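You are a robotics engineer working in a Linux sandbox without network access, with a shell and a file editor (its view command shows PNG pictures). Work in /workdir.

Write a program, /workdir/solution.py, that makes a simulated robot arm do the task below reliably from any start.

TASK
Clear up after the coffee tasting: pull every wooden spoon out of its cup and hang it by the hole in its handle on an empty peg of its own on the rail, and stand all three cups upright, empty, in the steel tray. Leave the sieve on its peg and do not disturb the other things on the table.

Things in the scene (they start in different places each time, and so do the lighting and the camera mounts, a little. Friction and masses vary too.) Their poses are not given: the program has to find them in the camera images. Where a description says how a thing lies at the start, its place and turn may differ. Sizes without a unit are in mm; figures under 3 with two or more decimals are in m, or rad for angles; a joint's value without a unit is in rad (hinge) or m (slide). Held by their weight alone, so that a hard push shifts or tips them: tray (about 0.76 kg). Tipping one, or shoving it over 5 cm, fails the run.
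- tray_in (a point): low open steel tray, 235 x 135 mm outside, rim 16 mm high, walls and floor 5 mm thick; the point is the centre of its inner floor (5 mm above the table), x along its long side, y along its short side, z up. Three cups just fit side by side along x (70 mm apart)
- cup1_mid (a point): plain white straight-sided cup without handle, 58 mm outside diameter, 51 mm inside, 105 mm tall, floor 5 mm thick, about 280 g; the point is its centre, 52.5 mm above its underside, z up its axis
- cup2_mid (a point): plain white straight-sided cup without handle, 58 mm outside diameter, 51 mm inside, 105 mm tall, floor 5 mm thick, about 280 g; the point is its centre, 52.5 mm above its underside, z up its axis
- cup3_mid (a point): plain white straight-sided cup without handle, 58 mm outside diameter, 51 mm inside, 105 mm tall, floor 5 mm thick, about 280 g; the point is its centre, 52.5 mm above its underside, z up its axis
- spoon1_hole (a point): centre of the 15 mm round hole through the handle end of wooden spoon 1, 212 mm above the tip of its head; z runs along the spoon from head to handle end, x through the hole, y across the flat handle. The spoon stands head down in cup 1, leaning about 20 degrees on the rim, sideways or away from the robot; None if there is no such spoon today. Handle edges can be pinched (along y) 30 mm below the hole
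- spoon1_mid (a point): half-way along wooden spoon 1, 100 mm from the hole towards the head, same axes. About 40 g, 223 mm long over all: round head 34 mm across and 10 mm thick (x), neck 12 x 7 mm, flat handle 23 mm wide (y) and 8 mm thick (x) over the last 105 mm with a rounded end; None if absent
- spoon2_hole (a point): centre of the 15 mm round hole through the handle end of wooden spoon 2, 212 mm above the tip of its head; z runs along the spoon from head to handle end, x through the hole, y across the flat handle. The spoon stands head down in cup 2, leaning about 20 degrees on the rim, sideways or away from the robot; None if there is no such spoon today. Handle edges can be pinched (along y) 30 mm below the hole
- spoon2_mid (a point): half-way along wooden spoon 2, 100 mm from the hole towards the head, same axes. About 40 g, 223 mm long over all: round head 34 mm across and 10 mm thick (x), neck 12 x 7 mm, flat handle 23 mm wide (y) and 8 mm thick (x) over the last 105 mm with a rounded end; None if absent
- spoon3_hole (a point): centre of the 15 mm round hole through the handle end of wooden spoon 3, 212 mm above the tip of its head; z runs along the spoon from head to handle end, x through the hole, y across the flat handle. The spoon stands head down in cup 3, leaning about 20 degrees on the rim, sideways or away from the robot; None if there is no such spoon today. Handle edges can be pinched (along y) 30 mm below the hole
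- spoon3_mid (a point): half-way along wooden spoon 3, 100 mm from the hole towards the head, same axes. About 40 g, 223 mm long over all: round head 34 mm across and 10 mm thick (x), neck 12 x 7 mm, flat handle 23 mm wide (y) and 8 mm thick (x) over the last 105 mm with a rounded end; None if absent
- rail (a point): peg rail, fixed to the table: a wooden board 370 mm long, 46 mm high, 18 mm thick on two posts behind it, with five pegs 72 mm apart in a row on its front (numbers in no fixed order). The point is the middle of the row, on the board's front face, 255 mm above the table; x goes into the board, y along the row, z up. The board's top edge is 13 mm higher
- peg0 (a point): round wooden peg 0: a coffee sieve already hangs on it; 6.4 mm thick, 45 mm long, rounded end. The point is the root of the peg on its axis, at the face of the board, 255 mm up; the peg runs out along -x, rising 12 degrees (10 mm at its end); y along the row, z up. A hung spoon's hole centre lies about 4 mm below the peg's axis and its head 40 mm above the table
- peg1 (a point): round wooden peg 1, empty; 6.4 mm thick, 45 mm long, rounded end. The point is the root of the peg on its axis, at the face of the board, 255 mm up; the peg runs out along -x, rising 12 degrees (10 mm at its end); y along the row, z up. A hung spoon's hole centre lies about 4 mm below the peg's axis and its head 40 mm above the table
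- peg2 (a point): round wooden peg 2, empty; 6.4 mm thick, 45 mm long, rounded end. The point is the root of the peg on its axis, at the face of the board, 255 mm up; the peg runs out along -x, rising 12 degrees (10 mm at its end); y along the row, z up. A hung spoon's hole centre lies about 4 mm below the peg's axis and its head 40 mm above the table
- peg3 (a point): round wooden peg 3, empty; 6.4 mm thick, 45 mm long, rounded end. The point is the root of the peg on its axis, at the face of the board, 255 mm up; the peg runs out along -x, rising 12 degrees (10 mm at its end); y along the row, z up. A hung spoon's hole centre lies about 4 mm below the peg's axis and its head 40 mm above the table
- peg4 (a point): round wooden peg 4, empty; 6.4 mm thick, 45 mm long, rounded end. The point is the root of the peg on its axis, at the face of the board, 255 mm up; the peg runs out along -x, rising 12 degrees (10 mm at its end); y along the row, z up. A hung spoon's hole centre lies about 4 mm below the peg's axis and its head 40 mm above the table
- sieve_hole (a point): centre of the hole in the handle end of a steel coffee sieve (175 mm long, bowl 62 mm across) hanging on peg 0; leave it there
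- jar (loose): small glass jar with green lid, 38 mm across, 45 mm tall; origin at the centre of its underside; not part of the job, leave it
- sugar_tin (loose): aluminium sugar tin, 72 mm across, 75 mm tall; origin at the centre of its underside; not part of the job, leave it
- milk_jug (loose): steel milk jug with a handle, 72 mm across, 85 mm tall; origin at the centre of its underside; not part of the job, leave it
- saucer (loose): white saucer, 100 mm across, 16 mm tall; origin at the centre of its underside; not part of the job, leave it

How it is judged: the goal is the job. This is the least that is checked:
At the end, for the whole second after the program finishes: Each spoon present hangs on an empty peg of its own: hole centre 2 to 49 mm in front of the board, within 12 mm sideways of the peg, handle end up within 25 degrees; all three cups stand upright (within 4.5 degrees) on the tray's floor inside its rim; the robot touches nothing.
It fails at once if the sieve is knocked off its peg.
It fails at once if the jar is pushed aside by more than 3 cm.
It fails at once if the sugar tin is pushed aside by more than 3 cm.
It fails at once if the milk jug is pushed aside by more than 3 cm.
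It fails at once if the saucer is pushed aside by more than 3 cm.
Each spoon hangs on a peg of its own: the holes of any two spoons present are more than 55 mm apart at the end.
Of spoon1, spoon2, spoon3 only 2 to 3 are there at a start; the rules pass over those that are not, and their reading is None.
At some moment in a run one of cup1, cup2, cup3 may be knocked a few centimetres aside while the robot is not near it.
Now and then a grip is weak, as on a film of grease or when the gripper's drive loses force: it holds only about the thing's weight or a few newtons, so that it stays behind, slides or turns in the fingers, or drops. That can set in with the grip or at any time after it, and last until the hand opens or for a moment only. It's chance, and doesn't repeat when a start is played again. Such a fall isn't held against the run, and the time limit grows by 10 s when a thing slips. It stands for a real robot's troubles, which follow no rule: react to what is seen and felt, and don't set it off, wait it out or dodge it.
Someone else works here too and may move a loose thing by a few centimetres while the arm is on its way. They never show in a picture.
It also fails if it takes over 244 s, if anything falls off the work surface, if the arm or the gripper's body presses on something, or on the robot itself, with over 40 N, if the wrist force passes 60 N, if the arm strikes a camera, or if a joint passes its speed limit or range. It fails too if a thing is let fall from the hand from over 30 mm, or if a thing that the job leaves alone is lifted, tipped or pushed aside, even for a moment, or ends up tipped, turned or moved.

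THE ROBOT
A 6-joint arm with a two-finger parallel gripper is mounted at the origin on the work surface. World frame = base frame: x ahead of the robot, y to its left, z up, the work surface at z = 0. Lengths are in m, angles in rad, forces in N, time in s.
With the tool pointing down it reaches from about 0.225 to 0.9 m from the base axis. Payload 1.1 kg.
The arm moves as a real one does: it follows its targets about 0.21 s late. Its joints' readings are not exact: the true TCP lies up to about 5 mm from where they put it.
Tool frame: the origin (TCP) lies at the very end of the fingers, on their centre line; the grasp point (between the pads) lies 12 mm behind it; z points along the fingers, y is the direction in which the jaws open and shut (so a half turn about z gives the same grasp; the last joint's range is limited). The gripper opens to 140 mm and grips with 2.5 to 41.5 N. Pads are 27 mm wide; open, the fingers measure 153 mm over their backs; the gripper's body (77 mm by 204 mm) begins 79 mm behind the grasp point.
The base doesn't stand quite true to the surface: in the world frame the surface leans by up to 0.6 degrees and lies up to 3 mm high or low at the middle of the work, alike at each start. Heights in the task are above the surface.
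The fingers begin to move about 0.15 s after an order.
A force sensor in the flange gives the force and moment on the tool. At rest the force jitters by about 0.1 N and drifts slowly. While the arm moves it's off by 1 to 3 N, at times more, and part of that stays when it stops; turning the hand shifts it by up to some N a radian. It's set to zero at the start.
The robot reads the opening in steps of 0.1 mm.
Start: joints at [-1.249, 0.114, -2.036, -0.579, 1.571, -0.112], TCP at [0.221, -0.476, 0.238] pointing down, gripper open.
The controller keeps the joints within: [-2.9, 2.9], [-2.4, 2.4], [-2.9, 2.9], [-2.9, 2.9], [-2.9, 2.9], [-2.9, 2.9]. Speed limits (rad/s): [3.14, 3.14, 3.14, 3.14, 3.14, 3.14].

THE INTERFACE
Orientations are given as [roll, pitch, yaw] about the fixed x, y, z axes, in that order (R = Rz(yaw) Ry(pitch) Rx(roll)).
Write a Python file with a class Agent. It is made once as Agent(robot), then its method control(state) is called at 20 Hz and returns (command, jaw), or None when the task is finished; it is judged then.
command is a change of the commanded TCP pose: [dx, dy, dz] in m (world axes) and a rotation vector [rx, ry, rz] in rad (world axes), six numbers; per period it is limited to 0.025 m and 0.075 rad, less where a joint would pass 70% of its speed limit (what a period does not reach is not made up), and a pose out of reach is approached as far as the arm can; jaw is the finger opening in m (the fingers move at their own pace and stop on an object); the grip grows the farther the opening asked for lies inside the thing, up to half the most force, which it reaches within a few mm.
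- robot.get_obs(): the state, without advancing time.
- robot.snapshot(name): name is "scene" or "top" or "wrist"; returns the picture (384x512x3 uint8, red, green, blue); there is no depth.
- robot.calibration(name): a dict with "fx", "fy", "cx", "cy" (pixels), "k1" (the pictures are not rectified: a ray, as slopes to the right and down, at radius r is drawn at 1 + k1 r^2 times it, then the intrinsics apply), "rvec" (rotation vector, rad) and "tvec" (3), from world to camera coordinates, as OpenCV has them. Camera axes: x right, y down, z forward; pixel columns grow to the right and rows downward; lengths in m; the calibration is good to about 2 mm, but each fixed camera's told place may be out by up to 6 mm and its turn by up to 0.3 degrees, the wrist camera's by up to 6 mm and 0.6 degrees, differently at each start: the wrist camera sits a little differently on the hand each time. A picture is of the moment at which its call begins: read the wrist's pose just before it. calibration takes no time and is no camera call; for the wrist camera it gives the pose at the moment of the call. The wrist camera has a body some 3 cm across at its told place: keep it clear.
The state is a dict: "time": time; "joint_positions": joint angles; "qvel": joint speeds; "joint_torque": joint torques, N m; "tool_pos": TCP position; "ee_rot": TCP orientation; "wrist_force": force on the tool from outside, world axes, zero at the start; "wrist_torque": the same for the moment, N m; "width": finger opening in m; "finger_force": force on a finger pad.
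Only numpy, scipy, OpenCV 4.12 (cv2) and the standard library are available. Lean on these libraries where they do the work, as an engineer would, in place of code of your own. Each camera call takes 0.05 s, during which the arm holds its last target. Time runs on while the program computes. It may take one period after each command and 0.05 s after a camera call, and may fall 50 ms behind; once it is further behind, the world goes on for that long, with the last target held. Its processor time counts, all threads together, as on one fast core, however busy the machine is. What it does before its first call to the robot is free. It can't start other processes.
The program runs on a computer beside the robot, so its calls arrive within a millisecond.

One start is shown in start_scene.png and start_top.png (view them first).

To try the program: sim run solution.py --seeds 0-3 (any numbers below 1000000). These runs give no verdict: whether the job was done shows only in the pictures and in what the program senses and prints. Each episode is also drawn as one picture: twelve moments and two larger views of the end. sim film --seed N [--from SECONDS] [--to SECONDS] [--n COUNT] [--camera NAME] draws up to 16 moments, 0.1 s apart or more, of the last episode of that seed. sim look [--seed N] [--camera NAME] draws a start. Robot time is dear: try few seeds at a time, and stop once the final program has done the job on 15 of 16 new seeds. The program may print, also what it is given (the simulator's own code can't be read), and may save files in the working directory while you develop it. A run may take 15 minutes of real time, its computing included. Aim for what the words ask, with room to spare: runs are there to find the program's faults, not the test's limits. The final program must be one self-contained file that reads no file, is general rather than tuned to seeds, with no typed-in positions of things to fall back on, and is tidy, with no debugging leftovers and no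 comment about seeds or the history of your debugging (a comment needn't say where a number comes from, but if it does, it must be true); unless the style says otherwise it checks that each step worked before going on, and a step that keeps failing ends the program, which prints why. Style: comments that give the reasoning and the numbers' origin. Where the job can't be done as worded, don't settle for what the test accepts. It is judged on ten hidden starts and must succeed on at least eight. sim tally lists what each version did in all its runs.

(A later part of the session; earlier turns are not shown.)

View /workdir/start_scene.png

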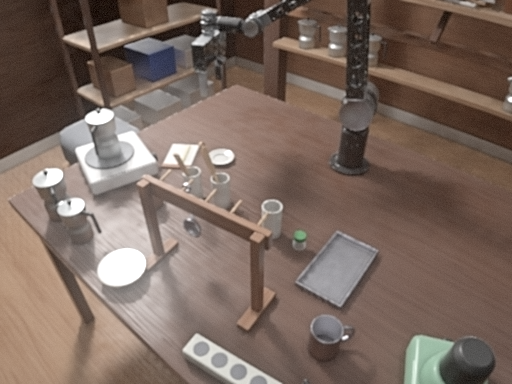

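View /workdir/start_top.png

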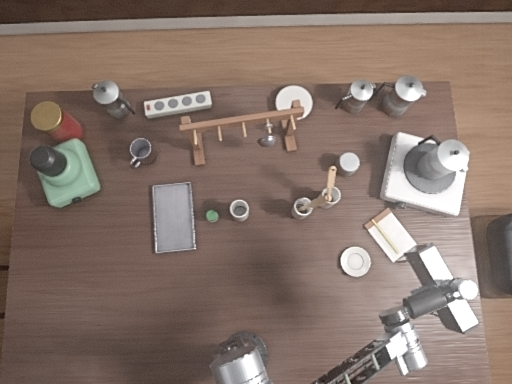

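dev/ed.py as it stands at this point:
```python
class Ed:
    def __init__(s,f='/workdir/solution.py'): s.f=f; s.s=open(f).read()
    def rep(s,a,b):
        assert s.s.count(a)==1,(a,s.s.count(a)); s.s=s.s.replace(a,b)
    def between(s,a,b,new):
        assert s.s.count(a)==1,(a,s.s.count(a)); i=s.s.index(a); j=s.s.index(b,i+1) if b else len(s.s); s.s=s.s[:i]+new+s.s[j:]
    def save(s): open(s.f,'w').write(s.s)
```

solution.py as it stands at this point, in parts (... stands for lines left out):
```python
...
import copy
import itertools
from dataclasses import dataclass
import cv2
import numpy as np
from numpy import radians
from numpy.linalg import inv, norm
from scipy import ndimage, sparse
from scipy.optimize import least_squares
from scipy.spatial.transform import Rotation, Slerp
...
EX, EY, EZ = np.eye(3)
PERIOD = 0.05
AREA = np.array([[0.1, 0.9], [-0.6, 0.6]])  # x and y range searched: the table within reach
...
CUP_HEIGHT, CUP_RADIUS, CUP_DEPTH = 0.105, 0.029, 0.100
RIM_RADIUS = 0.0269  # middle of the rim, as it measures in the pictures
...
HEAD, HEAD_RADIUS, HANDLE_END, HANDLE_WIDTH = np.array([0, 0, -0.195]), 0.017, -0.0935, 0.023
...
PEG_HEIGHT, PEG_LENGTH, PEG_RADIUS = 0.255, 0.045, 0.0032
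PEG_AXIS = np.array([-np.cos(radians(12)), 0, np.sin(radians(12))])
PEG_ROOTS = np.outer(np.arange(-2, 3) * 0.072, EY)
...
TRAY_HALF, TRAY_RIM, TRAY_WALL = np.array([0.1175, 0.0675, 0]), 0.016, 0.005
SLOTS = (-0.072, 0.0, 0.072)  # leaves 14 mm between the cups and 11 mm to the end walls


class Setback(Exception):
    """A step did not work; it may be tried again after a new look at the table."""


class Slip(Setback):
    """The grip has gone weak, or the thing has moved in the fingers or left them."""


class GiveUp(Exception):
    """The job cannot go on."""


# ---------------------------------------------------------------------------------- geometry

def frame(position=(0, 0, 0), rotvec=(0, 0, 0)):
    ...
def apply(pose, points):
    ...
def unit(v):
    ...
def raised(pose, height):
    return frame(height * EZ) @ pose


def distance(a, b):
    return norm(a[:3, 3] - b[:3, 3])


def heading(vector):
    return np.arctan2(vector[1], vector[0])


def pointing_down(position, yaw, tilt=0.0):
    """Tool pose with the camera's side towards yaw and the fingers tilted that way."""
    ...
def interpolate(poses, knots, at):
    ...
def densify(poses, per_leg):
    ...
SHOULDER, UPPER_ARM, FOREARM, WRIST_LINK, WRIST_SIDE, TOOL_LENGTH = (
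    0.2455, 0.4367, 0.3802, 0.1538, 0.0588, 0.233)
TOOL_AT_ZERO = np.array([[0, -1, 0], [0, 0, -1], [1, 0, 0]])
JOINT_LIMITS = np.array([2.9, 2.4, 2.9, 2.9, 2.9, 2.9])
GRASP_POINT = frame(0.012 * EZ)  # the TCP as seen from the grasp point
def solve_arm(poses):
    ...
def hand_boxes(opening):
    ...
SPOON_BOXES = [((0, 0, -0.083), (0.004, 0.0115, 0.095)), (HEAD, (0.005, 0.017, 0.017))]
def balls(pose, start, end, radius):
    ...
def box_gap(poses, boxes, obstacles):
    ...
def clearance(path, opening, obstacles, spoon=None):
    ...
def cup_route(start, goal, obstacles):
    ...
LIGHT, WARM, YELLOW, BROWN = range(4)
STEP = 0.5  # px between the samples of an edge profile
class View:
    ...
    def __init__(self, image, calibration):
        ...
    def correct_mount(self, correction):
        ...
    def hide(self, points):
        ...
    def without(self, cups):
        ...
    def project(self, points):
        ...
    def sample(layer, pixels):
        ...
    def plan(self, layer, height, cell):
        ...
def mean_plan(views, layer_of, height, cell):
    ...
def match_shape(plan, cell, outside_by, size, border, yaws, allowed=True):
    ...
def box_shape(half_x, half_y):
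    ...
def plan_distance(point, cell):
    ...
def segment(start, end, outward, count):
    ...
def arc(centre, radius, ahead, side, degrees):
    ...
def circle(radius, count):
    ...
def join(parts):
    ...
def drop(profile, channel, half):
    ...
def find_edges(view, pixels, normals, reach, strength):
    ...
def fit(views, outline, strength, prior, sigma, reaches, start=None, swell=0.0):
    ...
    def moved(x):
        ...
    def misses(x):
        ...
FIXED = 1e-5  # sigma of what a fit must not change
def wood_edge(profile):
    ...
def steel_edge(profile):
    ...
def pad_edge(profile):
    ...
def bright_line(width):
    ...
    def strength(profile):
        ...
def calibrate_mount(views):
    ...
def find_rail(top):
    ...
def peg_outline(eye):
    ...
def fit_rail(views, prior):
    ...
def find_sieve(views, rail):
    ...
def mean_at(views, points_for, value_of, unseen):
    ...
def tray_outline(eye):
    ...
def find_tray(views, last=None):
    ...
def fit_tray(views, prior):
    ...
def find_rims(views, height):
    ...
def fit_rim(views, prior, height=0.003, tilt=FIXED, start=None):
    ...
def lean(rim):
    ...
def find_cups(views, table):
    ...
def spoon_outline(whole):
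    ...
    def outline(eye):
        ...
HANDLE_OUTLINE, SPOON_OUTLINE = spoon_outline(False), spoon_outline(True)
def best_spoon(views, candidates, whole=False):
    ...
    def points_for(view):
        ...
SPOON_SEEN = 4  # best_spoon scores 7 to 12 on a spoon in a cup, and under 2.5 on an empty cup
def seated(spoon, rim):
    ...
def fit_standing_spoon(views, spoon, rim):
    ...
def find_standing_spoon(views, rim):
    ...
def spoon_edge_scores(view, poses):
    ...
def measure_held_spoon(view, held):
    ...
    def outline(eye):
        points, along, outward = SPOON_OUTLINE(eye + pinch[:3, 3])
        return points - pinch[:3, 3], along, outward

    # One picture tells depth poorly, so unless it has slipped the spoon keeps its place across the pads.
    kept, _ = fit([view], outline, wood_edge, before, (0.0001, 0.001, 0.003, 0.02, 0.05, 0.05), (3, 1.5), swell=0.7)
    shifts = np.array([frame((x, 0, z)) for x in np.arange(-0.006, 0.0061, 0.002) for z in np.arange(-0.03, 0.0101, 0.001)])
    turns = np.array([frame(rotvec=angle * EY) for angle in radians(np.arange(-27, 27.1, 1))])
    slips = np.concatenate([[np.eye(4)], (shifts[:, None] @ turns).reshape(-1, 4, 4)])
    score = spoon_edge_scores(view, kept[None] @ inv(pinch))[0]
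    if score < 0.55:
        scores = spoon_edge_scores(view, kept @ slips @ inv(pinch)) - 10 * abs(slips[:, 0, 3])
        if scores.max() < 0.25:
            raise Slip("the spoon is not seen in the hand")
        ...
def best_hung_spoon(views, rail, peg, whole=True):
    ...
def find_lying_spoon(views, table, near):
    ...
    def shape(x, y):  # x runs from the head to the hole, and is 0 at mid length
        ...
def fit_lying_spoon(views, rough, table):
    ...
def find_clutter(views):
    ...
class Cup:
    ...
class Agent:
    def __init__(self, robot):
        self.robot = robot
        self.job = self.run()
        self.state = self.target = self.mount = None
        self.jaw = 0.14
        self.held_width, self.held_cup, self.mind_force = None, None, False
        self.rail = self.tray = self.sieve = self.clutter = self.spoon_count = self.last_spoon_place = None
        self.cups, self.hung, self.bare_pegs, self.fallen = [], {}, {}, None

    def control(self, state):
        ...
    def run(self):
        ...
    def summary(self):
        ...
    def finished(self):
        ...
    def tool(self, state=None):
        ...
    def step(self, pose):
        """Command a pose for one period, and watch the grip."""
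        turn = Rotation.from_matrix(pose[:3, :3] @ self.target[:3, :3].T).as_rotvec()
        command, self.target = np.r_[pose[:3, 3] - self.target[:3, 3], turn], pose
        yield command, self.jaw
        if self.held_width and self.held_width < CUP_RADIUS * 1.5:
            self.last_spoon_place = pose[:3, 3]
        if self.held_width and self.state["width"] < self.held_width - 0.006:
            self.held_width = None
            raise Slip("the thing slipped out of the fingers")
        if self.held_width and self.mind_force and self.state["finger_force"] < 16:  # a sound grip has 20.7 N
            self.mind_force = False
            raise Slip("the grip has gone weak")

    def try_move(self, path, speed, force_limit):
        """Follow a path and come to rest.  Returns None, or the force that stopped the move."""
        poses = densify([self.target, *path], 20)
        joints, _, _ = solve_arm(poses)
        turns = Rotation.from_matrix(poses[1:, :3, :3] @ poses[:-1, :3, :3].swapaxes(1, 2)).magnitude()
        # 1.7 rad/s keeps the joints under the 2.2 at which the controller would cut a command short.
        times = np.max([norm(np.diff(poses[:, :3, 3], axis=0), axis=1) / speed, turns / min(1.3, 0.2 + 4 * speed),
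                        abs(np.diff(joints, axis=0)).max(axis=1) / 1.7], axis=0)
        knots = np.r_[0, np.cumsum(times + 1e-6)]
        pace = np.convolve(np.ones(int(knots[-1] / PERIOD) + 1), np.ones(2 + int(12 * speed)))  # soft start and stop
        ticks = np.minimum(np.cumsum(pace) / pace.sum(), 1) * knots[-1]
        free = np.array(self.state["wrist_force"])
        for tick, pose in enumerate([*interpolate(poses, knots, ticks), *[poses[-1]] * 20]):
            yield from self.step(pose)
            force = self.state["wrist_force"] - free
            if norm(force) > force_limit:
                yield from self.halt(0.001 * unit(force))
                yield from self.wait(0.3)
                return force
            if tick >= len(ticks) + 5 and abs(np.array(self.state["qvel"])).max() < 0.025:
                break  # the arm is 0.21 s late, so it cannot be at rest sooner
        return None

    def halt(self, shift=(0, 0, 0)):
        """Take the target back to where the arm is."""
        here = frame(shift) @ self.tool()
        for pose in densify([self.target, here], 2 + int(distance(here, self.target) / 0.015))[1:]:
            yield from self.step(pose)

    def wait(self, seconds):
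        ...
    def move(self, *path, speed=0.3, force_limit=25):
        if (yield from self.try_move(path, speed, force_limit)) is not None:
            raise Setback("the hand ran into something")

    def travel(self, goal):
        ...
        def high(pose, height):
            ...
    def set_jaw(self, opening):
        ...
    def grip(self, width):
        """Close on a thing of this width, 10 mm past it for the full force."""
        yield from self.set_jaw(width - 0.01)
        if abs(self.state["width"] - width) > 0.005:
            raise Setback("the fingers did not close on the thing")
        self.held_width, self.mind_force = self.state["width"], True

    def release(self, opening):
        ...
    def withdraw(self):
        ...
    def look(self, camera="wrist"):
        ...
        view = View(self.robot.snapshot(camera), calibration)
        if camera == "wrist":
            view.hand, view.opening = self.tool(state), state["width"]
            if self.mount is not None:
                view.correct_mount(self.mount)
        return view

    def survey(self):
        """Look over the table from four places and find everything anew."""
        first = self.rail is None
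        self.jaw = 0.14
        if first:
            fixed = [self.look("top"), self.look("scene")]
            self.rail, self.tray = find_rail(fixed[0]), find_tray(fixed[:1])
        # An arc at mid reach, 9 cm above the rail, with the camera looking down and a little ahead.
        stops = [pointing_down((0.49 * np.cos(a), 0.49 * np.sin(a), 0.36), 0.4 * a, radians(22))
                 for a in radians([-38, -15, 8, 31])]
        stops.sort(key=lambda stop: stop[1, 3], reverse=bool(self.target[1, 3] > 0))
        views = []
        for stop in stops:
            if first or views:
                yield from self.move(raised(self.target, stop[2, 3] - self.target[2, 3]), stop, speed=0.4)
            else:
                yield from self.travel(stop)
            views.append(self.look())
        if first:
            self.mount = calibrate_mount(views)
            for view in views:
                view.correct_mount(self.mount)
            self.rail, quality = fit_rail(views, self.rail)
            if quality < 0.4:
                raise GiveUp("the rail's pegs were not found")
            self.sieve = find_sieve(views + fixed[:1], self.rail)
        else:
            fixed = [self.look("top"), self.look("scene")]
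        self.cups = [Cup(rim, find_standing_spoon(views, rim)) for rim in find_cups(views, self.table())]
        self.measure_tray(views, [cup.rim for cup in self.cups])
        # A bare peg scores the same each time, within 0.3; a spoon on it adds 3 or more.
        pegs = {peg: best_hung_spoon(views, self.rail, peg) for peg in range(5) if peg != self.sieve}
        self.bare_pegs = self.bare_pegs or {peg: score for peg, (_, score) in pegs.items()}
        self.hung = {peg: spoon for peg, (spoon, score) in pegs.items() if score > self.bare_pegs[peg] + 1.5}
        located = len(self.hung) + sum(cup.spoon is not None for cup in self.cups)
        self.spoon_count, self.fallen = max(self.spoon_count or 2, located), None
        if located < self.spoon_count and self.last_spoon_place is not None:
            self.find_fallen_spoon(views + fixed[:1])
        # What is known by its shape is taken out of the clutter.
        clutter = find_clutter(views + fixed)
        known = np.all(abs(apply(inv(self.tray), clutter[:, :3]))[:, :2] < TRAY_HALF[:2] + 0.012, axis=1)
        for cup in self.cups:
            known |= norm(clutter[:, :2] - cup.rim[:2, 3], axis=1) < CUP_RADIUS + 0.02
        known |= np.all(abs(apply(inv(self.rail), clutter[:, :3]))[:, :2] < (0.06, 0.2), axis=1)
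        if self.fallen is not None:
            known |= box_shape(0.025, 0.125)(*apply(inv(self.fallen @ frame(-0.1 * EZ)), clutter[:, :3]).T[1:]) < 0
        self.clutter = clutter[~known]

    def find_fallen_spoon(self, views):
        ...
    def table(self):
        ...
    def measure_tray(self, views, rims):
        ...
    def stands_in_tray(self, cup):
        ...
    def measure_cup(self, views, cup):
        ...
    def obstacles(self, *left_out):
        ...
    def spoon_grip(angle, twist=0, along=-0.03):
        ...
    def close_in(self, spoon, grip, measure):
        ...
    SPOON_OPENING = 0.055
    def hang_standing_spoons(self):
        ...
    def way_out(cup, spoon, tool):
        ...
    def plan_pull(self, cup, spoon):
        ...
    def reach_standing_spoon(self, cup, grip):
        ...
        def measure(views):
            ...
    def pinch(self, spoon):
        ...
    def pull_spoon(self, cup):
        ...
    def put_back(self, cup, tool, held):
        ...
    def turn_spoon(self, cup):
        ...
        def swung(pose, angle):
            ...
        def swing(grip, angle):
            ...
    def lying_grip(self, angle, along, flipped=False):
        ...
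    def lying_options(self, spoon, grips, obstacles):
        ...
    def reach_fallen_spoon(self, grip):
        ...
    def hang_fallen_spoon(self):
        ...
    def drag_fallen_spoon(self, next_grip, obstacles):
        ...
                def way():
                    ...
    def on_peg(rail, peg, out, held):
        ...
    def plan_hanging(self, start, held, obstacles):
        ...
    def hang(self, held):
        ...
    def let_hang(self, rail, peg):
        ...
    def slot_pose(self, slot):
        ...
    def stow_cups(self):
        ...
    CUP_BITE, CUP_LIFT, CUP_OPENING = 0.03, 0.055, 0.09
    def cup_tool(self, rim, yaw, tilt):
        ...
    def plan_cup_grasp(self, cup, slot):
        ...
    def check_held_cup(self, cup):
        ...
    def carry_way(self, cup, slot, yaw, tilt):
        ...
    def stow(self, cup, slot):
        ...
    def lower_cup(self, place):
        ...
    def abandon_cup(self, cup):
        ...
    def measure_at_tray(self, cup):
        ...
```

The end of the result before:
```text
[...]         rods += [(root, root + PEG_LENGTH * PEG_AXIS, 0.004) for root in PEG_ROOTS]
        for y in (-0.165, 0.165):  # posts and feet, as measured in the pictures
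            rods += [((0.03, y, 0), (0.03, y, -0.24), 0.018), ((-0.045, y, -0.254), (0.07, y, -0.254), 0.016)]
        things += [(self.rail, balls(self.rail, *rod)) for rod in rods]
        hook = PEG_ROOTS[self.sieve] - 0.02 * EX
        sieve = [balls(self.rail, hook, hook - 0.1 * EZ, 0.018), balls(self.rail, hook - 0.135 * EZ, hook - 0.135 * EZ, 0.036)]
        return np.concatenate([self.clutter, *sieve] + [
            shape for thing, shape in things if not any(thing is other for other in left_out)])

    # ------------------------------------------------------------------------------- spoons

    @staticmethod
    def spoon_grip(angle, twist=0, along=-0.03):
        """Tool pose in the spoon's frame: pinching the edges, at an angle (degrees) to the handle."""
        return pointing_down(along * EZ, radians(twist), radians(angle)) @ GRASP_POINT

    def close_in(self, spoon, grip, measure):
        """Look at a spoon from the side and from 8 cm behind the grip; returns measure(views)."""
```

```bash
cd /workdir && python3 - <<'E'
import sys,re; sys.path.insert(0,'dev')
from ed import Ed
e=Ed()
e.rep('''def heading(vector):''','''def angle_between(a, b):
    return Rotation.from_matrix(a[..., :3, :3] @ b[..., :3, :3].swapaxes(-1, -2)).magnitude()


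def heading(vector):''')
e.rep('''        turns = Rotation.from_matrix(poses[1:, :3, :3] @ poses[:-1, :3, :3].swapaxes(1, 2)).magnitude()
''','')
e.rep('''        times = np.max([norm(np.diff(poses[:, :3, 3], axis=0), axis=1) / speed, turns / min(1.3, 0.2 + 4 * speed),
''','''        times = np.max([norm(np.diff(poses[:, :3, 3], axis=0), axis=1) / speed,
                        angle_between(poses[1:], poses[:-1]) / min(1.3, 0.2 + 4 * speed),
''')
e.rep('''so it cannot be at rest sooner
        return None
''','''so it cannot be at rest sooner
        if distance(self.tool(), self.target) > 0.01 or angle_between(self.tool(), self.target) > 0.04:
            self.target = self.tool()  # the controller has cut commands short, and does not make them up
        return None
''')
e.rep('''        for pose in densify([self.target, here], 2 + int(distance(here, self.target) / 0.015))[1:]:
''','''        periods = 2 + int(max(distance(here, self.target) / 0.015, angle_between(here, self.target) / 0.05))
        for pose in densify([self.target, here], periods)[1:]:
''')
e.rep('''    def survey(self):
        """Look over''','''    def survey(self):
        yield from self.sweep()
        if len(self.cups) < 3:  # one may have been knocked between two of the pictures
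            yield from self.sweep()

    def sweep(self):
        """Look over''')
e.rep('''        self.held_width, self.held_cup, self.mind_force = None, None, False
        self.rail = self.tray = self.sieve = self.clutter = self.spoon_count = self.last_spoon_place = None
        self.cups, self.hung, self.bare_pegs, self.fallen = [], {}, {}, None
''','''        self.held_width = None  # finger opening at the grip, as long as a thing is held
        self.held_cup = None  # pose of a held cup in the tool frame
        self.mind_force = False  # whether a fall of the finger force breaks off the move
        self.rail = self.tray = self.sieve = self.clutter = None
        self.cups = []
        self.hung, self.bare_pegs = {}, {}  # by peg: pose of its spoon, and its score without one
        self.spoon_count = 2  # the least there can be; raised when more are seen
        self.fallen = self.last_spoon_place = None
''')
e.rep("max(self.spoon_count or 2, located)","max(self.spoon_count, located)")
e.rep('''        # What is known by its shape is taken out of the clutter.
        clutter = find_clutter(views + fixed)
''','''        self.clutter = self.unknown(find_clutter(views + fixed))

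    def unknown(self, clutter):
        """The clutter without the things whose shape is known."""
''')
e.rep("        self.clutter = clutter[~known]","        return clutter[~known]")
e.rep('''class Slip(Setback):
    """The grip has gone weak, or the thing has moved in the fingers or left them."""


''','')
e.s=e.s.replace("raise Slip(","raise Setback(")
e.save()
E
awk 'length>120{print FILENAME": "FNR": "length}' solution.py | wc -l; awk 'length>120{print FNR": "$0}' solution.py; python3 -m pyflakes solution.py 2>&1 | head; sed -n '/def close_in/,$p' solution.py
```

```text
12
473:     return fit(views, peg_outline, wood_edge, prior, (0.01, 0.01, 0.004, 0.005, 0.003, 0.02), (10, 5, 2.5, 1.5), swell=0.5)
656:     shifts = np.array([frame((x, 0, z)) for x in np.arange(-0.006, 0.0061, 0.002) for z in np.arange(-0.03, 0.0101, 0.001)])
685:     middle, _ = match_shape(plan, cell, shape, 0.112, 0.015, radians(np.arange(0, 360, 6)), plan_distance(near, cell) < 0.3)
691:     flat = frame((*apply(rough, -0.1 * EZ)[:2], table + 0.004), heading(rough[:3, 2]) * EZ) @ frame(rotvec=np.pi / 2 * EY)
697:     spoon, quality = fit(views, SPOON_OUTLINE, wood_edge, spoon, (0.002, 0.005, 0.005, 0.05, 0.03, 0.03), (6, 3, 1.5), swell=0.7)
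704:     unlike = {id(view.channels): np.float32((abs(view.channels[..., BROWN] - 1) > 0.5) | (view.channels[..., YELLOW] > 8))
1013:         sieve = [balls(self.rail, hook, hook - 0.1 * EZ, 0.018), balls(self.rail, hook - 0.135 * EZ, hook - 0.135 * EZ, 0.036)]
1119:         seen, quality = fit([view], HANDLE_OUTLINE, wood_edge, spoon, (*sigma, 0.01, 0.003, 0.05), (6, 3, 1.5), swell=0.7)
1203:         spoon = yield from self.close_in(self.fallen, grip, lambda views: fit_lying_spoon(views, self.fallen, self.table()))
1225:             if self.cups_to_stow() and self.outside_tray(apply(self.fallen, np.linspace(HEAD, 0 * EZ, 8))).min() > -0.01:
1383:         for cup, slot in itertools.product(waiting + astray, sorted(SLOTS, key=lambda s: norm(self.slot_pose(s)[:2, 3]))):
1409:             options.append((min(score, tray_score) + score + tray_score - penalty, min(room, tray_room), tilt, yaw, tray_yaw))
    def close_in(self, spoon, grip, measure):
        """Look at a spoon from the side and from 8 cm behind the grip; returns measure(views)."""
        self.jaw = SPOON_OPENING
        standoff, obstacles = backed(spoon @ grip), self.obstacles()
        sides = [raised(standoff @ frame(y * EY), 0.05) for y in (-0.07, 0.07)] + [backed(standoff, 0.05)]
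        side = max(sides, key=lambda pose: min(clearance([pose, standoff], self.jaw, obstacles), 0.02)
                   - 0.005 * distance(pose, self.target) - 0.005 * (pose is sides[-1]))
        yield from self.travel(side)
        views = [self.look()]
        yield from self.move(standoff, speed=0.2)
        return measure(views + [self.look()])

    def hang_standing_spoons(self):
        for _ in range(10):
            self.follow_cups(self.look("top"), self.cups)
            # Spoons near the rail go first, if they have room: they would be in the way of hanging.
            cups = sorted((cup for cup in self.cups if cup.spoon is not None),
                          key=lambda cup: -apply(inv(self.rail), cup.spoon[:3, 3])[0])
            if not cups:
                return
            room, grip, cup = max((self.plan_spoon(cup) for cup in cups), key=lambda plan: min(plan[0], 0.006))
            if room < 0.006:
                if (yield from self.make_room(cups)):
                    continue
                if room < -MODEL_SLACK:
                    raise Setback("there is no room to pull out and hang a spoon")
            if (yield from self.reach_standing_spoon(cup, grip)):
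                yield from self.hang((yield from self.pull_spoon(cup)))
        raise Setback("a spoon does not keep its place")

    def plan_spoon(self, cup):
        """(room, grip, cup) for pulling this cup's spoon out and taking it to a peg."""
        room, grip = self.plan_pull(cup, self.obstacles(cup, cup.spoon))
        pulled = self.way_out(cup, cup.spoon @ grip)[-1]
        return min(room - 0.002, self.plan_hanging(pulled, inv(grip), cup.spoon)[0]), grip, cup

    def make_room(self, cups):
        """Stow an empty cup, or else shift one of these; False if neither can be done."""
        if move := self.plan_stowing():
            yield from self.stow(*move)
            return True
        for cup in cups:
            if shift := self.plan_shift(cup):
                yield from self.shift_cup(cup, *shift)
                return True
        return False

    @staticmethod
    def way_out(cup, tool):
        """Along the spoon until its head is on the cup's axis, then straight up, clear of the wall."""
        centred = frame((*(cup.rim[:3, 3] - apply(cup.spoon, HEAD))[:2], 0.04)) @ tool
        return [centred, raised(centred, 0.085)]

    def plan_pull(self, cup, obstacles):
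        """(room, grip) of the best way to pull a spoon out.

        The hand comes from the side that the spoon leans away from, at about 55 degrees to the
        handle.  That keeps it off the rail, and lets the camera see hole and peg when hanging.
        """
        options = []
        for twist, angle in itertools.product((0, -12, 12), (55, 62, 48, 68)):
            grip = self.spoon_grip(angle, twist)
            tool = cup.spoon @ grip
            room = clearance([backed(tool), tool, *self.way_out(cup, tool)], SPOON_OPENING, obstacles)
            options.append((min(room, 0.018) - 0.0003 * (abs(angle - 55) + abs(twist)), room, grip))
            if room > 0.018:
                break
        return max(options, key=lambda option: (option[1] > 0.008, option[0]))[1:]

    def reach_standing_spoon(self, cup, grip):
        """Bring the open fingers round a spoon; False if it has been moved, which calls for a new plan."""
        def measure(views):
            self.measure_cup(views[1:], cup)
            spoon = find_standing_spoon(views[1:], cup.rim)
            if spoon is None:
                raise Setback("a spoon is not in its cup")
            if distance(spoon, cup.spoon) > 0.012:
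                return spoon
            cup.rim, _ = fit_rim(views, cup.rim)
            return fit_standing_spoon(views, spoon, cup.rim)[0]

        expected = cup.spoon
        cup.spoon = yield from self.close_in(expected, grip, measure)
        if distance(cup.spoon, expected) > 0.012:
            return False
        tool = cup.spoon @ grip
        yield from self.move(backed(tool, 0.05), tool, speed=0.1, force_limit=10)
        return True

    def pinch(self, spoon):
        """Grip a handle that should be between the fingers; returns its pose in the tool frame."""
        # From so near, its place across the line of sight is exact; depth and slope stay as found.
        view = self.look()
        sight = abs(unit(apply(inv(spoon), view.pose[:3, 3])))
        sigma = (FIXED, 0.003, 0.003) if sight[0] > sight[2] else (0.003, 0.003, FIXED)
        seen, quality = fit([view], HANDLE_OUTLINE, wood_edge, spoon, (*sigma, 0.01, 0.003, 0.05), (6, 3, 1.5), swell=0.7)
        if quality < 0.35 or distance(seen, spoon) > 0.007:
            raise Setback("the spoon is not between the fingers")
        yield from self.grip(HANDLE_WIDTH)
        held = inv(view.hand) @ seen
        return frame(-apply(held, -0.03 * EZ)[1] * EY) @ held  # the fingers have centred it

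    def pull_spoon(self, cup):
        """Take the spoon out of its cup; returns its pose in the tool frame."""
        held, tool = (yield from self.pinch(cup.spoon)), self.target
        try:
            yield from self.move(*self.way_out(cup, tool), speed=0.1, force_limit=12)
            held, slipped = measure_held_spoon(self.look(), held)
            if slipped:
                raise Setback("the spoon slides in the fingers")
        except Setback:
            if self.held_width:
                yield from self.put_back(cup, tool, held)
            raise
        cup.spoon, self.mind_force = None, False  # from here on the peg is the nearest safe place
        return held

    def put_back(self, cup, tool, held):
        """Lower a spoon into its cup again, to the tool pose in which it was taken."""
        self.held_width = None
        yield from self.halt()
        way = [tool]
        if self.target[2, 3] > tool[2, 3] + 0.04:
            centred = frame((*(cup.rim[:3, 3] - apply(self.target @ held, HEAD))[:2], 0)) @ self.target
            way = [centred, raised(centred, tool[2, 3] + 0.04 - centred[2, 3]), tool]
        yield from self.try_move(way, 0.05, 6)

    def plan_shift(self, cup):
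        """(tool, shift) or None: a grasp from the side, below the spoon, and the least shift that frees it."""
        with_spoon, obstacles = self.obstacles(cup), self.obstacles(cup, cup.spoon)
        tools = [raised(self.cup_tool(cup.rim, heading(cup.rim[:3, 3]) + turn, tilt), -0.022)
                 for turn in radians([0, -20, 20, -40, 40, -60, 60]) for tilt in radians([50, 38, 62])]
        rooms = [min(clearance([backed(tool), tool], CUP_OPENING, with_spoon), 0.012) for tool in tools]
        tools = [tools[i] for i in np.argsort(np.negative(rooms), kind="stable")[:8] if rooms[i] > 0.003]
        for length, angle in itertools.product((0.04, 0.07, 0.1, 0.14), radians(np.arange(0, 360, 30))):
            shift = frame((-length * np.cos(angle), length * np.sin(angle), 0))
            moved = Cup(shift @ cup.rim, shift @ cup.spoon)
            if (self.outside_tray(moved.rim[:3, 3]) > 0.05
                    and box_gap(densify([cup.rim, moved.rim], 6)[2:], CUP_BOXES, obstacles) > 0.008
                    and box_gap(densify([cup.spoon, moved.spoon], 6)[2:], SPOON_BOXES, obstacles) > 0.008
                    and self.plan_pull(moved, obstacles)[0] > 0.016):
                for tool in tools:
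                    if clearance([tool, shift @ tool, backed(shift @ tool)], CUP_OPENING, obstacles) > 0.003:
                        return tool, shift
        return None

    def shift_cup(self, cup, tool, shift):
        """Move a cup, just off the table, to where its spoon can be pulled out."""
        expected, self.jaw = cup.rim, CUP_OPENING
        yield from self.travel(backed(tool))
        self.measure_cup([self.look()], cup)
        if distance(cup.rim, expected) > 0.01:
            raise Setback("a cup is not where it was")
        tool = cup.rim @ inv(expected) @ tool
        yield from self.move(backed(tool, 0.06), tool, speed=0.08, force_limit=9)
        yield from self.grip(2 * CUP_RADIUS)
        try:
            yield from self.move(raised(tool, 0.005), raised(shift @ tool, 0.005), speed=0.06, force_limit=10)
            yield from self.try_move([raised(self.target, -0.01)], 0.012, 6)
        finally:
            self.held_width = None
        yield from self.release(CUP_OPENING)
        yield from self.move(backed(self.target), speed=0.12)
        cup.move(shift)

    def lying_grip(self, angle, along, flipped=False):
        """Grip on a lying spoon, with the finger tips' lower corner at the table."""
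        grip = self.spoon_grip(angle, along=along) @ frame(rotvec=flipped * np.pi * EZ)
        corner = grip[0, 3] + 0.0135 * abs(grip[0, 0])
        return frame((0.0035 - corner) * EX) @ grip

    def lying_options(self, grips, obstacles):
        """Those (grip, width) on the fallen spoon that are possible, the roomiest first."""
        tools = [self.fallen @ grip for grip, _ in grips]
        rooms = [min(clearance([backed(tool), tool, raised(tool, 0.02)], width + 0.016, obstacles), 0.012)
                 for tool, (_, width) in zip(tools, grips)]
        return [grips[i] for i in np.argsort(np.negative(rooms), kind="stable") if rooms[i] > -MODEL_SLACK]

    def reach_fallen_spoon(self, grip, width):
        spoon = yield from self.close_in(self.fallen, grip, lambda views: fit_lying_spoon(views, self.fallen, self.table()))
        if spoon is None:
            raise Setback("the fallen spoon is not where it seemed to be")
        self.fallen, tool, self.jaw = spoon, spoon @ grip, width + 0.016
        yield from self.move(backed(tool, 0.05), raised(tool, 0.013), speed=0.08, force_limit=9)
        # The handle is only 8 mm thick: feel for the table, which halts the fingers just off it.
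        yield from self.try_move([raised(tool, -0.005)], 0.01, 5)

    def hang_fallen_spoon(self):
        """Hang a spoon that lies on the table, first dragging it into the open if need be."""
        # The fingers must be near square to the table; 80 degrees to the handle still allows hanging.
        grips = [(self.lying_grip(80, along), HANDLE_WIDTH) for along in (-0.035, -0.055)]
        for _ in range(3):
            if self.fallen is None:
                return
            obstacles = self.obstacles(self.fallen)
            for grip, width in self.lying_options(grips, obstacles):
                if self.plan_hanging(self.fallen @ grip, inv(grip), self.fallen)[0] > 0.004:
                    yield from self.reach_fallen_spoon(grip, width)
                    yield from self.hang((yield from self.lift_fallen_spoon()))
                    return
            # Mostly it is the cups that are in the way: they go first, unless the spoon takes up the tray.
            if self.cups_to_stow() and self.outside_tray(apply(self.fallen, np.linspace(HEAD, 0 * EZ, 8))).min() > -0.01:
                return
            yield from self.drag_fallen_spoon(grips[0][0], obstacles)

    def lift_fallen_spoon(self):
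        """Take the spoon 20 mm off the table; returns its pose in the tool frame."""
        held, tool = (yield from self.pinch(self.fallen)), self.target
        try:
            yield from self.move(raised(tool, 0.02), speed=0.05)
            if measure_held_spoon(self.look(), held)[1]:
                raise Setback("the spoon turns in the fingers")
        except Setback:
            self.held_width = None
            yield from self.try_move([raised(tool, 0.002)], 0.04, 6)
            raise
        self.fallen, self.mind_force = None, False
        return held

    def plan_drag(self, next_grip, obstacles):
        """(grip, width there, detour, place) that take the spoon to where next_grip has room."""
        widths = {-0.13: 0.012, -0.16: 0.012, -0.075: HANDLE_WIDTH, HEAD[2]: 2 * HEAD_RADIUS, -0.02: HANDLE_WIDTH}
        grips = self.lying_options([(self.lying_grip(angle, along, flipped), width) for along, width in widths.items()
                                    for angle in (90, 115, 65, 131) for flipped in (False, True)], obstacles)[:4]
        lying = frame((0.1, 0, self.table() + 0.004), np.pi / 2 * EY)
        places = [frame((radius * np.cos(a), radius * np.sin(a), 0), (a + turn) * EZ) @ lying
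                  for radius in (0.32, 0.39, 0.46) for a in radians(np.arange(-48, 49, 12))
                  for turn in radians([60, -60, 100, -100, 130, -130, 0])]
        places.sort(key=lambda place: distance(place, self.fallen) + norm(apply(place - self.fallen, HEAD)))
        open_places = (place for place in places
                       if self.outside_tray(apply(place, np.linspace(HEAD, 0 * EZ, 8))).min() > 0.04
                       and box_gap(place[None], SPOON_BOXES, obstacles) > 0.02
                       and clearance([backed(place @ next_grip), place @ next_grip], SPOON_OPENING, obstacles) > 0.02)
        # Straight, or first along its own length, or over things.
        detours = [slide * self.fallen[:3, 2] * (1, 1, 0) for slide in (0, -0.1, -0.2, 0.1)] + [0.12 * EZ]
        for place in itertools.islice(open_places, 20):
< truncated lines 250-254 >
...n grip, width, detour, place
        raise Setback("the fallen spoon is out of the hand's reach")

    def drag_way(self, grip, detour, place):
        tool = raised(self.fallen @ grip, 0.02)  # clear of the tray's rim and the rail's feet
        return [tool, frame(detour) @ tool, raised(place @ grip, 0.02 + detour[2]), raised(place @ grip, 0.003)]

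    def drag_fallen_spoon(self, next_grip, obstacles):
        grip, width, detour, place = self.plan_drag(next_grip, obstacles)
        yield from self.reach_fallen_spoon(grip, width)
        yield from self.grip(width)
        self.mind_force = False
        try:
            yield from self.move(*self.drag_way(grip, detour, place), speed=0.1, force_limit=18)
        finally:
            self.held_width = None
        self.fallen = place
        yield from self.withdraw()

    @staticmethod
    def on_peg(rail, peg, out, held):
        """Tool pose that puts the hole on a peg's axis, out from its root.

        The spoon leans half the peg's 12 degrees: the peg goes through nearly square, and the
        head stays well away from the cups.  It leans more if the wrist would else come too low.
        """
        slope = np.clip(np.arccos(-held[2, 2]) - radians(62), radians(6), radians(12))
        return rail @ frame(PEG_ROOTS[peg] + out * PEG_AXIS, slope * EY) @ inv(held)

    def plan_hanging(self, start, held, spoon=None):
        """(room, peg, way): the free peg with most room, and the way to the place in front of it."""
        obstacles, without_rail, options = self.obstacles(spoon), self.obstacles(spoon, self.rail), []
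        head_height = apply(start @ held, HEAD)[2] - self.table()
        for peg in set(range(5)) - set(self.hung) - {self.sieve}:
            front, threaded = (self.on_peg(self.rail, peg, out, held) for out in (0.078, 0.024))
            room = clearance([front, threaded], 0.045, without_rail, held)
            for height in (0.14, 0.25):  # of the head: over the cups only, or over the other spoons too
                up = raised(start, max(height - head_height, 0))
                way = [up, raised(front, height - 0.06), front]
                if head_height < 0.1:  # a spoon from the table swings upright only when it has risen by its length
                    way.insert(1, raised(up, 0.17))
                gap = min(room, clearance([start, *way], HANDLE_WIDTH, obstacles, held))
                options.append((min(gap, 0.02) - 0.03 * height - 0.005 * distance(front, start), gap, peg, way))
        return max(options, key=lambda option: option[0])[1:]

    def hang(self, held):
        self.follow_cups(self.look("top"), self.cups)
        room, peg, way = self.plan_hanging(self.target, held)
        if room < -0.01:
            raise GiveUp("no free peg can be reached with the spoon")
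        yield from self.move(*way, speed=0.25)
        rail, aim = self.rail, np.zeros(3)
        for attempt in range(5):
            # Line up with the hole 11 mm short of the peg's tip, until a new look agrees.
            for _ in range(4):
                yield from self.wait(0.15)  # the arm creeps the last mm
                view = self.look()
                held, _ = measure_held_spoon(view, held)
                rail, quality = fit_rail([view], rail)
                if quality < 0.3:
                    raise GiveUp("the pegs are not seen from in front of the rail")
                ready = frame(aim) @ self.on_peg(rail, peg, 0.063, held)
                if distance(ready @ held, view.hand @ held) < 0.002:
                    break
                yield from self.move(ready, speed=0.05, force_limit=10)
            # 24 mm from the board the finger tips, which stand out 17 mm, are still clear of it.
            along = rail[:3, :3] @ PEG_AXIS
            force = yield from self.try_move([frame(-d * along) @ ready for d in (0.004, 0.039)], 0.025, 6)
            if force is None:
                now, _ = measure_held_spoon(self.look(), held)
                if abs(apply(inv(held), now[:3, 3])[0]) < 0.008:
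                    break  # the handle has passed the tip by 20 mm without being held back by it
            yield from self.move(ready, speed=0.04)
            # The round tip pushes the hole's edge towards the middle; a flat miss is mostly in height.
            sideways = np.zeros(3) if force is None else force - along * (force @ along)
            aim = aim + 0.003 * unit(sideways) if norm(sideways) > 3 else (0.004, -0.004)[attempt % 2] * EZ
            print(f"{self.state['time']:.0f} s: the peg missed the hole")
        else:
            raise GiveUp("the peg does not go through the spoon's hole")
        yield from self.let_hang(rail, peg)

    def let_hang(self, rail, peg):
        yield from self.try_move([raised(self.target, -0.003)], 0.015, 4)
        yield from self.release(0.045)
        yield from self.move(backed(self.target, 0.07), speed=0.12)
        spoon, score = best_hung_spoon([self.look()], rail, peg, whole=False)  # the head may still swing
        if score < SPOON_SEEN:
            raise Setback("the spoon did not stay on the peg")
        self.hung[peg] = spoon

    # --------------------------------------------------------------------------------- cups

    def slot_pose(self, slot):
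        return self.tray @ frame((slot, 0, TRAY_WALL + CUP_HEIGHT))

    def is_free(self, slot, cup):
        return all(distance(other.rim, self.slot_pose(slot)) > 2 * CUP_RADIUS + 0.004
                   for other in self.cups if other is not cup)

    def cups_to_stow(self):
        return [cup for cup in self.cups if cup.spoon is None and not self.stands_in_tray(cup)]

    def stow_cups(self):
        for _ in range(6):
            if not self.cups_to_stow():
                return
            self.follow_cups(self.look("top"), self.cups)
            move = self.plan_stowing()
            if move is None:
                raise Setback("there is no room to put a cup in the tray")
            yield from self.stow(*move)

    def plan_stowing(self):
        """(cup, slot) to be done next, or None."""
        # The nearest cup clears the way for the rest; one that is off its slot is put right only if it
        # takes up the last place.  Filling from the robot's end leaves the far end of the tray in view.
        waiting = sorted(self.cups_to_stow(), key=lambda cup: distance(cup.rim, self.tray))
        astray = [cup for cup in self.cups if waiting and self.stands_in_tray(cup)
                  and all(abs(apply(inv(self.tray), cup.rim[:3, 3])[0] - slot) > 0.008 for slot in SLOTS)]
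        for cup, slot in itertools.product(waiting + astray, sorted(SLOTS, key=lambda s: norm(self.slot_pose(s)[:2, 3]))):
            if self.is_free(slot, cup) and self.plan_cup_grasp(cup, slot)[0] > 0.002:
                return cup, slot
        return None

    def cup_tool(self, rim, yaw, tilt):
        return rim @ pointing_down((0.012 - CUP_BITE) * EZ, yaw - heading(rim[:3, 0]), tilt) @ GRASP_POINT

    def plan_cup_grasp(self, cup, slot):
        """(room, tilt, yaw at the cup, yaw at the tray) that leave the hand most room at both ends.

        Tilted by 12 degrees the camera looks straight into the cup, and sees the far end of the tray.
        """
        obstacles, options = self.obstacles(cup), []
        for tilt, penalty in ((radians(12), 0), (radians(24), 0.002), (0, 0.03)):
            ends = []
            for rim, wish in ((cup.rim, heading(self.rail[:3, 0])), (self.slot_pose(slot), heading(self.tray[:3, 0]))):
                choices = []
                for turn in radians([0, -20, 20, -40, 40, -65, 65, -90, 90]):
                    tool = self.cup_tool(rim, wish + turn, tilt)
                    room = clearance([tool, raised(tool, 0.09)], CUP_OPENING, obstacles)
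                    choices.append((min(room, 0.025) - 0.005 * abs(turn), room, wish + turn))
                    if room > 0.025:
                        break
                ends.append(max(choices))
            (score, room, yaw), (tray_score, tray_room, tray_yaw) = ends
            options.append((min(score, tray_score) + score + tray_score - penalty, min(room, tray_room), tilt, yaw, tray_yaw))
        return max(options)[1:]

    def check_held_cup(self, cup):
        """Measure the cup in the hand, where it may have slid down; returns the view."""
        view = self.look()
        expected = view.hand @ self.held_cup
        fits = [fit_rim([view], expected, 0.01, start=raised(expected, -slide)) for slide in (0, 0.012, 0.024)]
        cup.rim, quality = max(fits, key=lambda result: result[1] + 0.15 * (result is fits[0]))
        if quality < 0.35:
            raise Setback("the cup is not seen in the hand")
        self.held_cup = inv(view.hand) @ cup.rim
        if distance(cup.rim, expected) > 0.009:
            raise Setback("the cup slides in the fingers")
        return view

    def carry_way(self, cup, slot, yaw, tilt):
        """Tool poses that carry the held cup, low and around things, to above its slot."""
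        obstacles = self.obstacles(cup)
        start, goal = (self.target @ self.held_cup)[:3, 3], self.slot_pose(slot)[:3, 3]
        corners, room = cup_route(start[:2], goal[:2], obstacles[obstacles[:, 2] > 0.03], tilt)
        done = np.r_[0, np.cumsum(norm(np.diff(corners, axis=0), axis=1))]
        first_yaw = heading(self.target[:3, 0])
        options = []
        for lift in [CUP_LIFT] * int(room > 0.006) + [0.125, 0.2]:  # higher only if it must be
            for power in (1, 0.3, 3):  # turn the hand evenly, early or late
                way = [pointing_down((0, 0, 0), first_yaw + (yaw - first_yaw) * share ** power, tilt)
                       for share in done / done[-1]]
                way = [frame((*xy, self.table() + CUP_HEIGHT + lift) - apply(pose, self.held_cup[:3, 3])) @ pose
                       for xy, pose in zip(corners, way)]
                options.append((min(clearance(way, 2 * CUP_RADIUS, obstacles), 0.02), way))
            if max(option[0] for option in options) > 0.003:
                break
        return max(options, key=lambda option: option[0])[1]

    def stow(self, cup, slot):
        self.jaw = CUP_OPENING
        for _ in range(3):
            room, tilt, yaw, tray_yaw = self.plan_cup_grasp(cup, slot)
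            if room < 0.002:
                raise Setback("there is no room to grasp a cup")
            expected = cup.rim
            yield from self.travel(raised(self.cup_tool(cup.rim, yaw, tilt), 0.065))
            view = self.look()
            self.measure_cup([view], cup)
            if distance(cup.rim, expected) < 0.01:
                break
        else:
            raise Setback("a cup does not keep its place")
        if find_standing_spoon([view], cup.rim) is not None:
            raise Setback("a cup still holds a spoon")
        tool = self.cup_tool(cup.rim, yaw, tilt)
        yield from self.move(raised(tool, 0.045), tool, speed=0.08, force_limit=9)
        yield from self.grip(2 * CUP_RADIUS)
        self.held_cup = inv(self.tool()) @ cup.rim
        try:
            yield from self.move(raised(tool, CUP_LIFT), speed=0.1)
            view = self.check_held_cup(cup)
            self.follow_cups(view.without([cup.rim]), [other for other in self.cups if other is not cup])
            # The tray may be moved at any time: look at it from 13 cm away and again above the slot.
            way = densify(self.carry_way(cup, slot, tray_yaw, tilt), 8)
            if far := [pose for pose in way if distance(pose, way[-1]) > 0.13]:
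                yield from self.move(*far, speed=0.18)
            self.measure_at_tray(cup, slot)
            yield from self.move(*self.carry_way(cup, slot, tray_yaw, tilt), speed=0.12, force_limit=12)
            above = self.target
            for inward in (0, 0.06, 0.1):  # by 4 and 7 mm from an end, if the cup meets the tray's rim
                self.measure_at_tray(cup, slot)
                if (yield from self.lower_cup(self.slot_pose(slot * (1 - inward))[:3, 3])):
                    break
                yield from self.move(raised(self.target, above[2, 3] - self.target[2, 3]), speed=0.08)
            else:
                raise Setback("the cup does not get down to the tray's floor")
        except Setback:
            yield from self.abandon_cup(cup)
            raise
        cup.rim = frame((self.target @ self.held_cup)[:3, 3])
        yield from self.release(CUP_OPENING)
        yield from self.move(raised(self.target, 0.065), speed=0.15)
        view = self.look()
        self.measure_cup([view], cup)
        self.measure_tray([view], [other.rim for other in self.cups])
        if not self.stands_in_tray(cup):
            raise Setback("the cup does not stand in the tray")

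    def lower_cup(self, place):
        """Lower the held cup's rim to a place until the cup stands; False if that is much too soon."""
        self.mind_force = False
        down = frame(place - (self.target @ self.held_cup)[:3, 3]) @ self.target
        above = raised(down, max(self.target[2, 3] - down[2, 3], 0.014))
        if (yield from self.try_move([above, raised(down, 0.014)], 0.07, 9)) is None:
            yield from self.try_move([raised(down, -0.014)], 0.015, 6)
        return self.target[2, 3] - down[2, 3] < 0.007  # the tray's rim is 11 mm above its floor

    def abandon_cup(self, cup):
        """Stop, and stand a cup that is still held on the nearest level place, clear of the tray's rim."""
        self.mind_force, held, self.held_width = False, self.held_width, None
        yield from self.halt()
        if not held:
            return
        here = (self.target @ self.held_cup)[:3, 3]
        places = here + np.array(list(itertools.product(*[np.arange(-0.08, 0.081, 0.005)] * 2, [0])))
        obstacles = self.obstacles(cup)
        room = np.min(norm(places[:, None, :2] - obstacles[:, :2], axis=2) - obstacles[:, 3], axis=1)
        outside = self.outside_tray(places)
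        blocked = (room < CUP_RADIUS + 0.003) | (abs(outside) < CUP_RADIUS + 0.01)
        best = np.argmin(norm(places - here, axis=1) + blocked)
        floor = self.table() + TRAY_WALL * (outside[best] < 0)
        yield from self.lower_cup(np.r_[places[best, :2], floor + CUP_HEIGHT])

    def measure_at_tray(self, cup, slot):
        """Check the held cup, measure the tray and the cups in it, and check that the slot is still free."""
        view = self.check_held_cup(cup)
        others = [other for other in self.cups if other is not cup]
        inside, before = [other for other in others if self.stands_in_tray(other)], self.tray
        self.measure_tray([view], [cup.rim] + [other.rim for other in inside])
        for other in inside:
            other.rim = frame(apply(self.tray @ inv(before), other.rim[:3, 3]))
        self.follow_cups(view.without([cup.rim]), others)
        if not self.is_free(slot, cup):
            raise Setback("another cup has got into the place in the tray")
```

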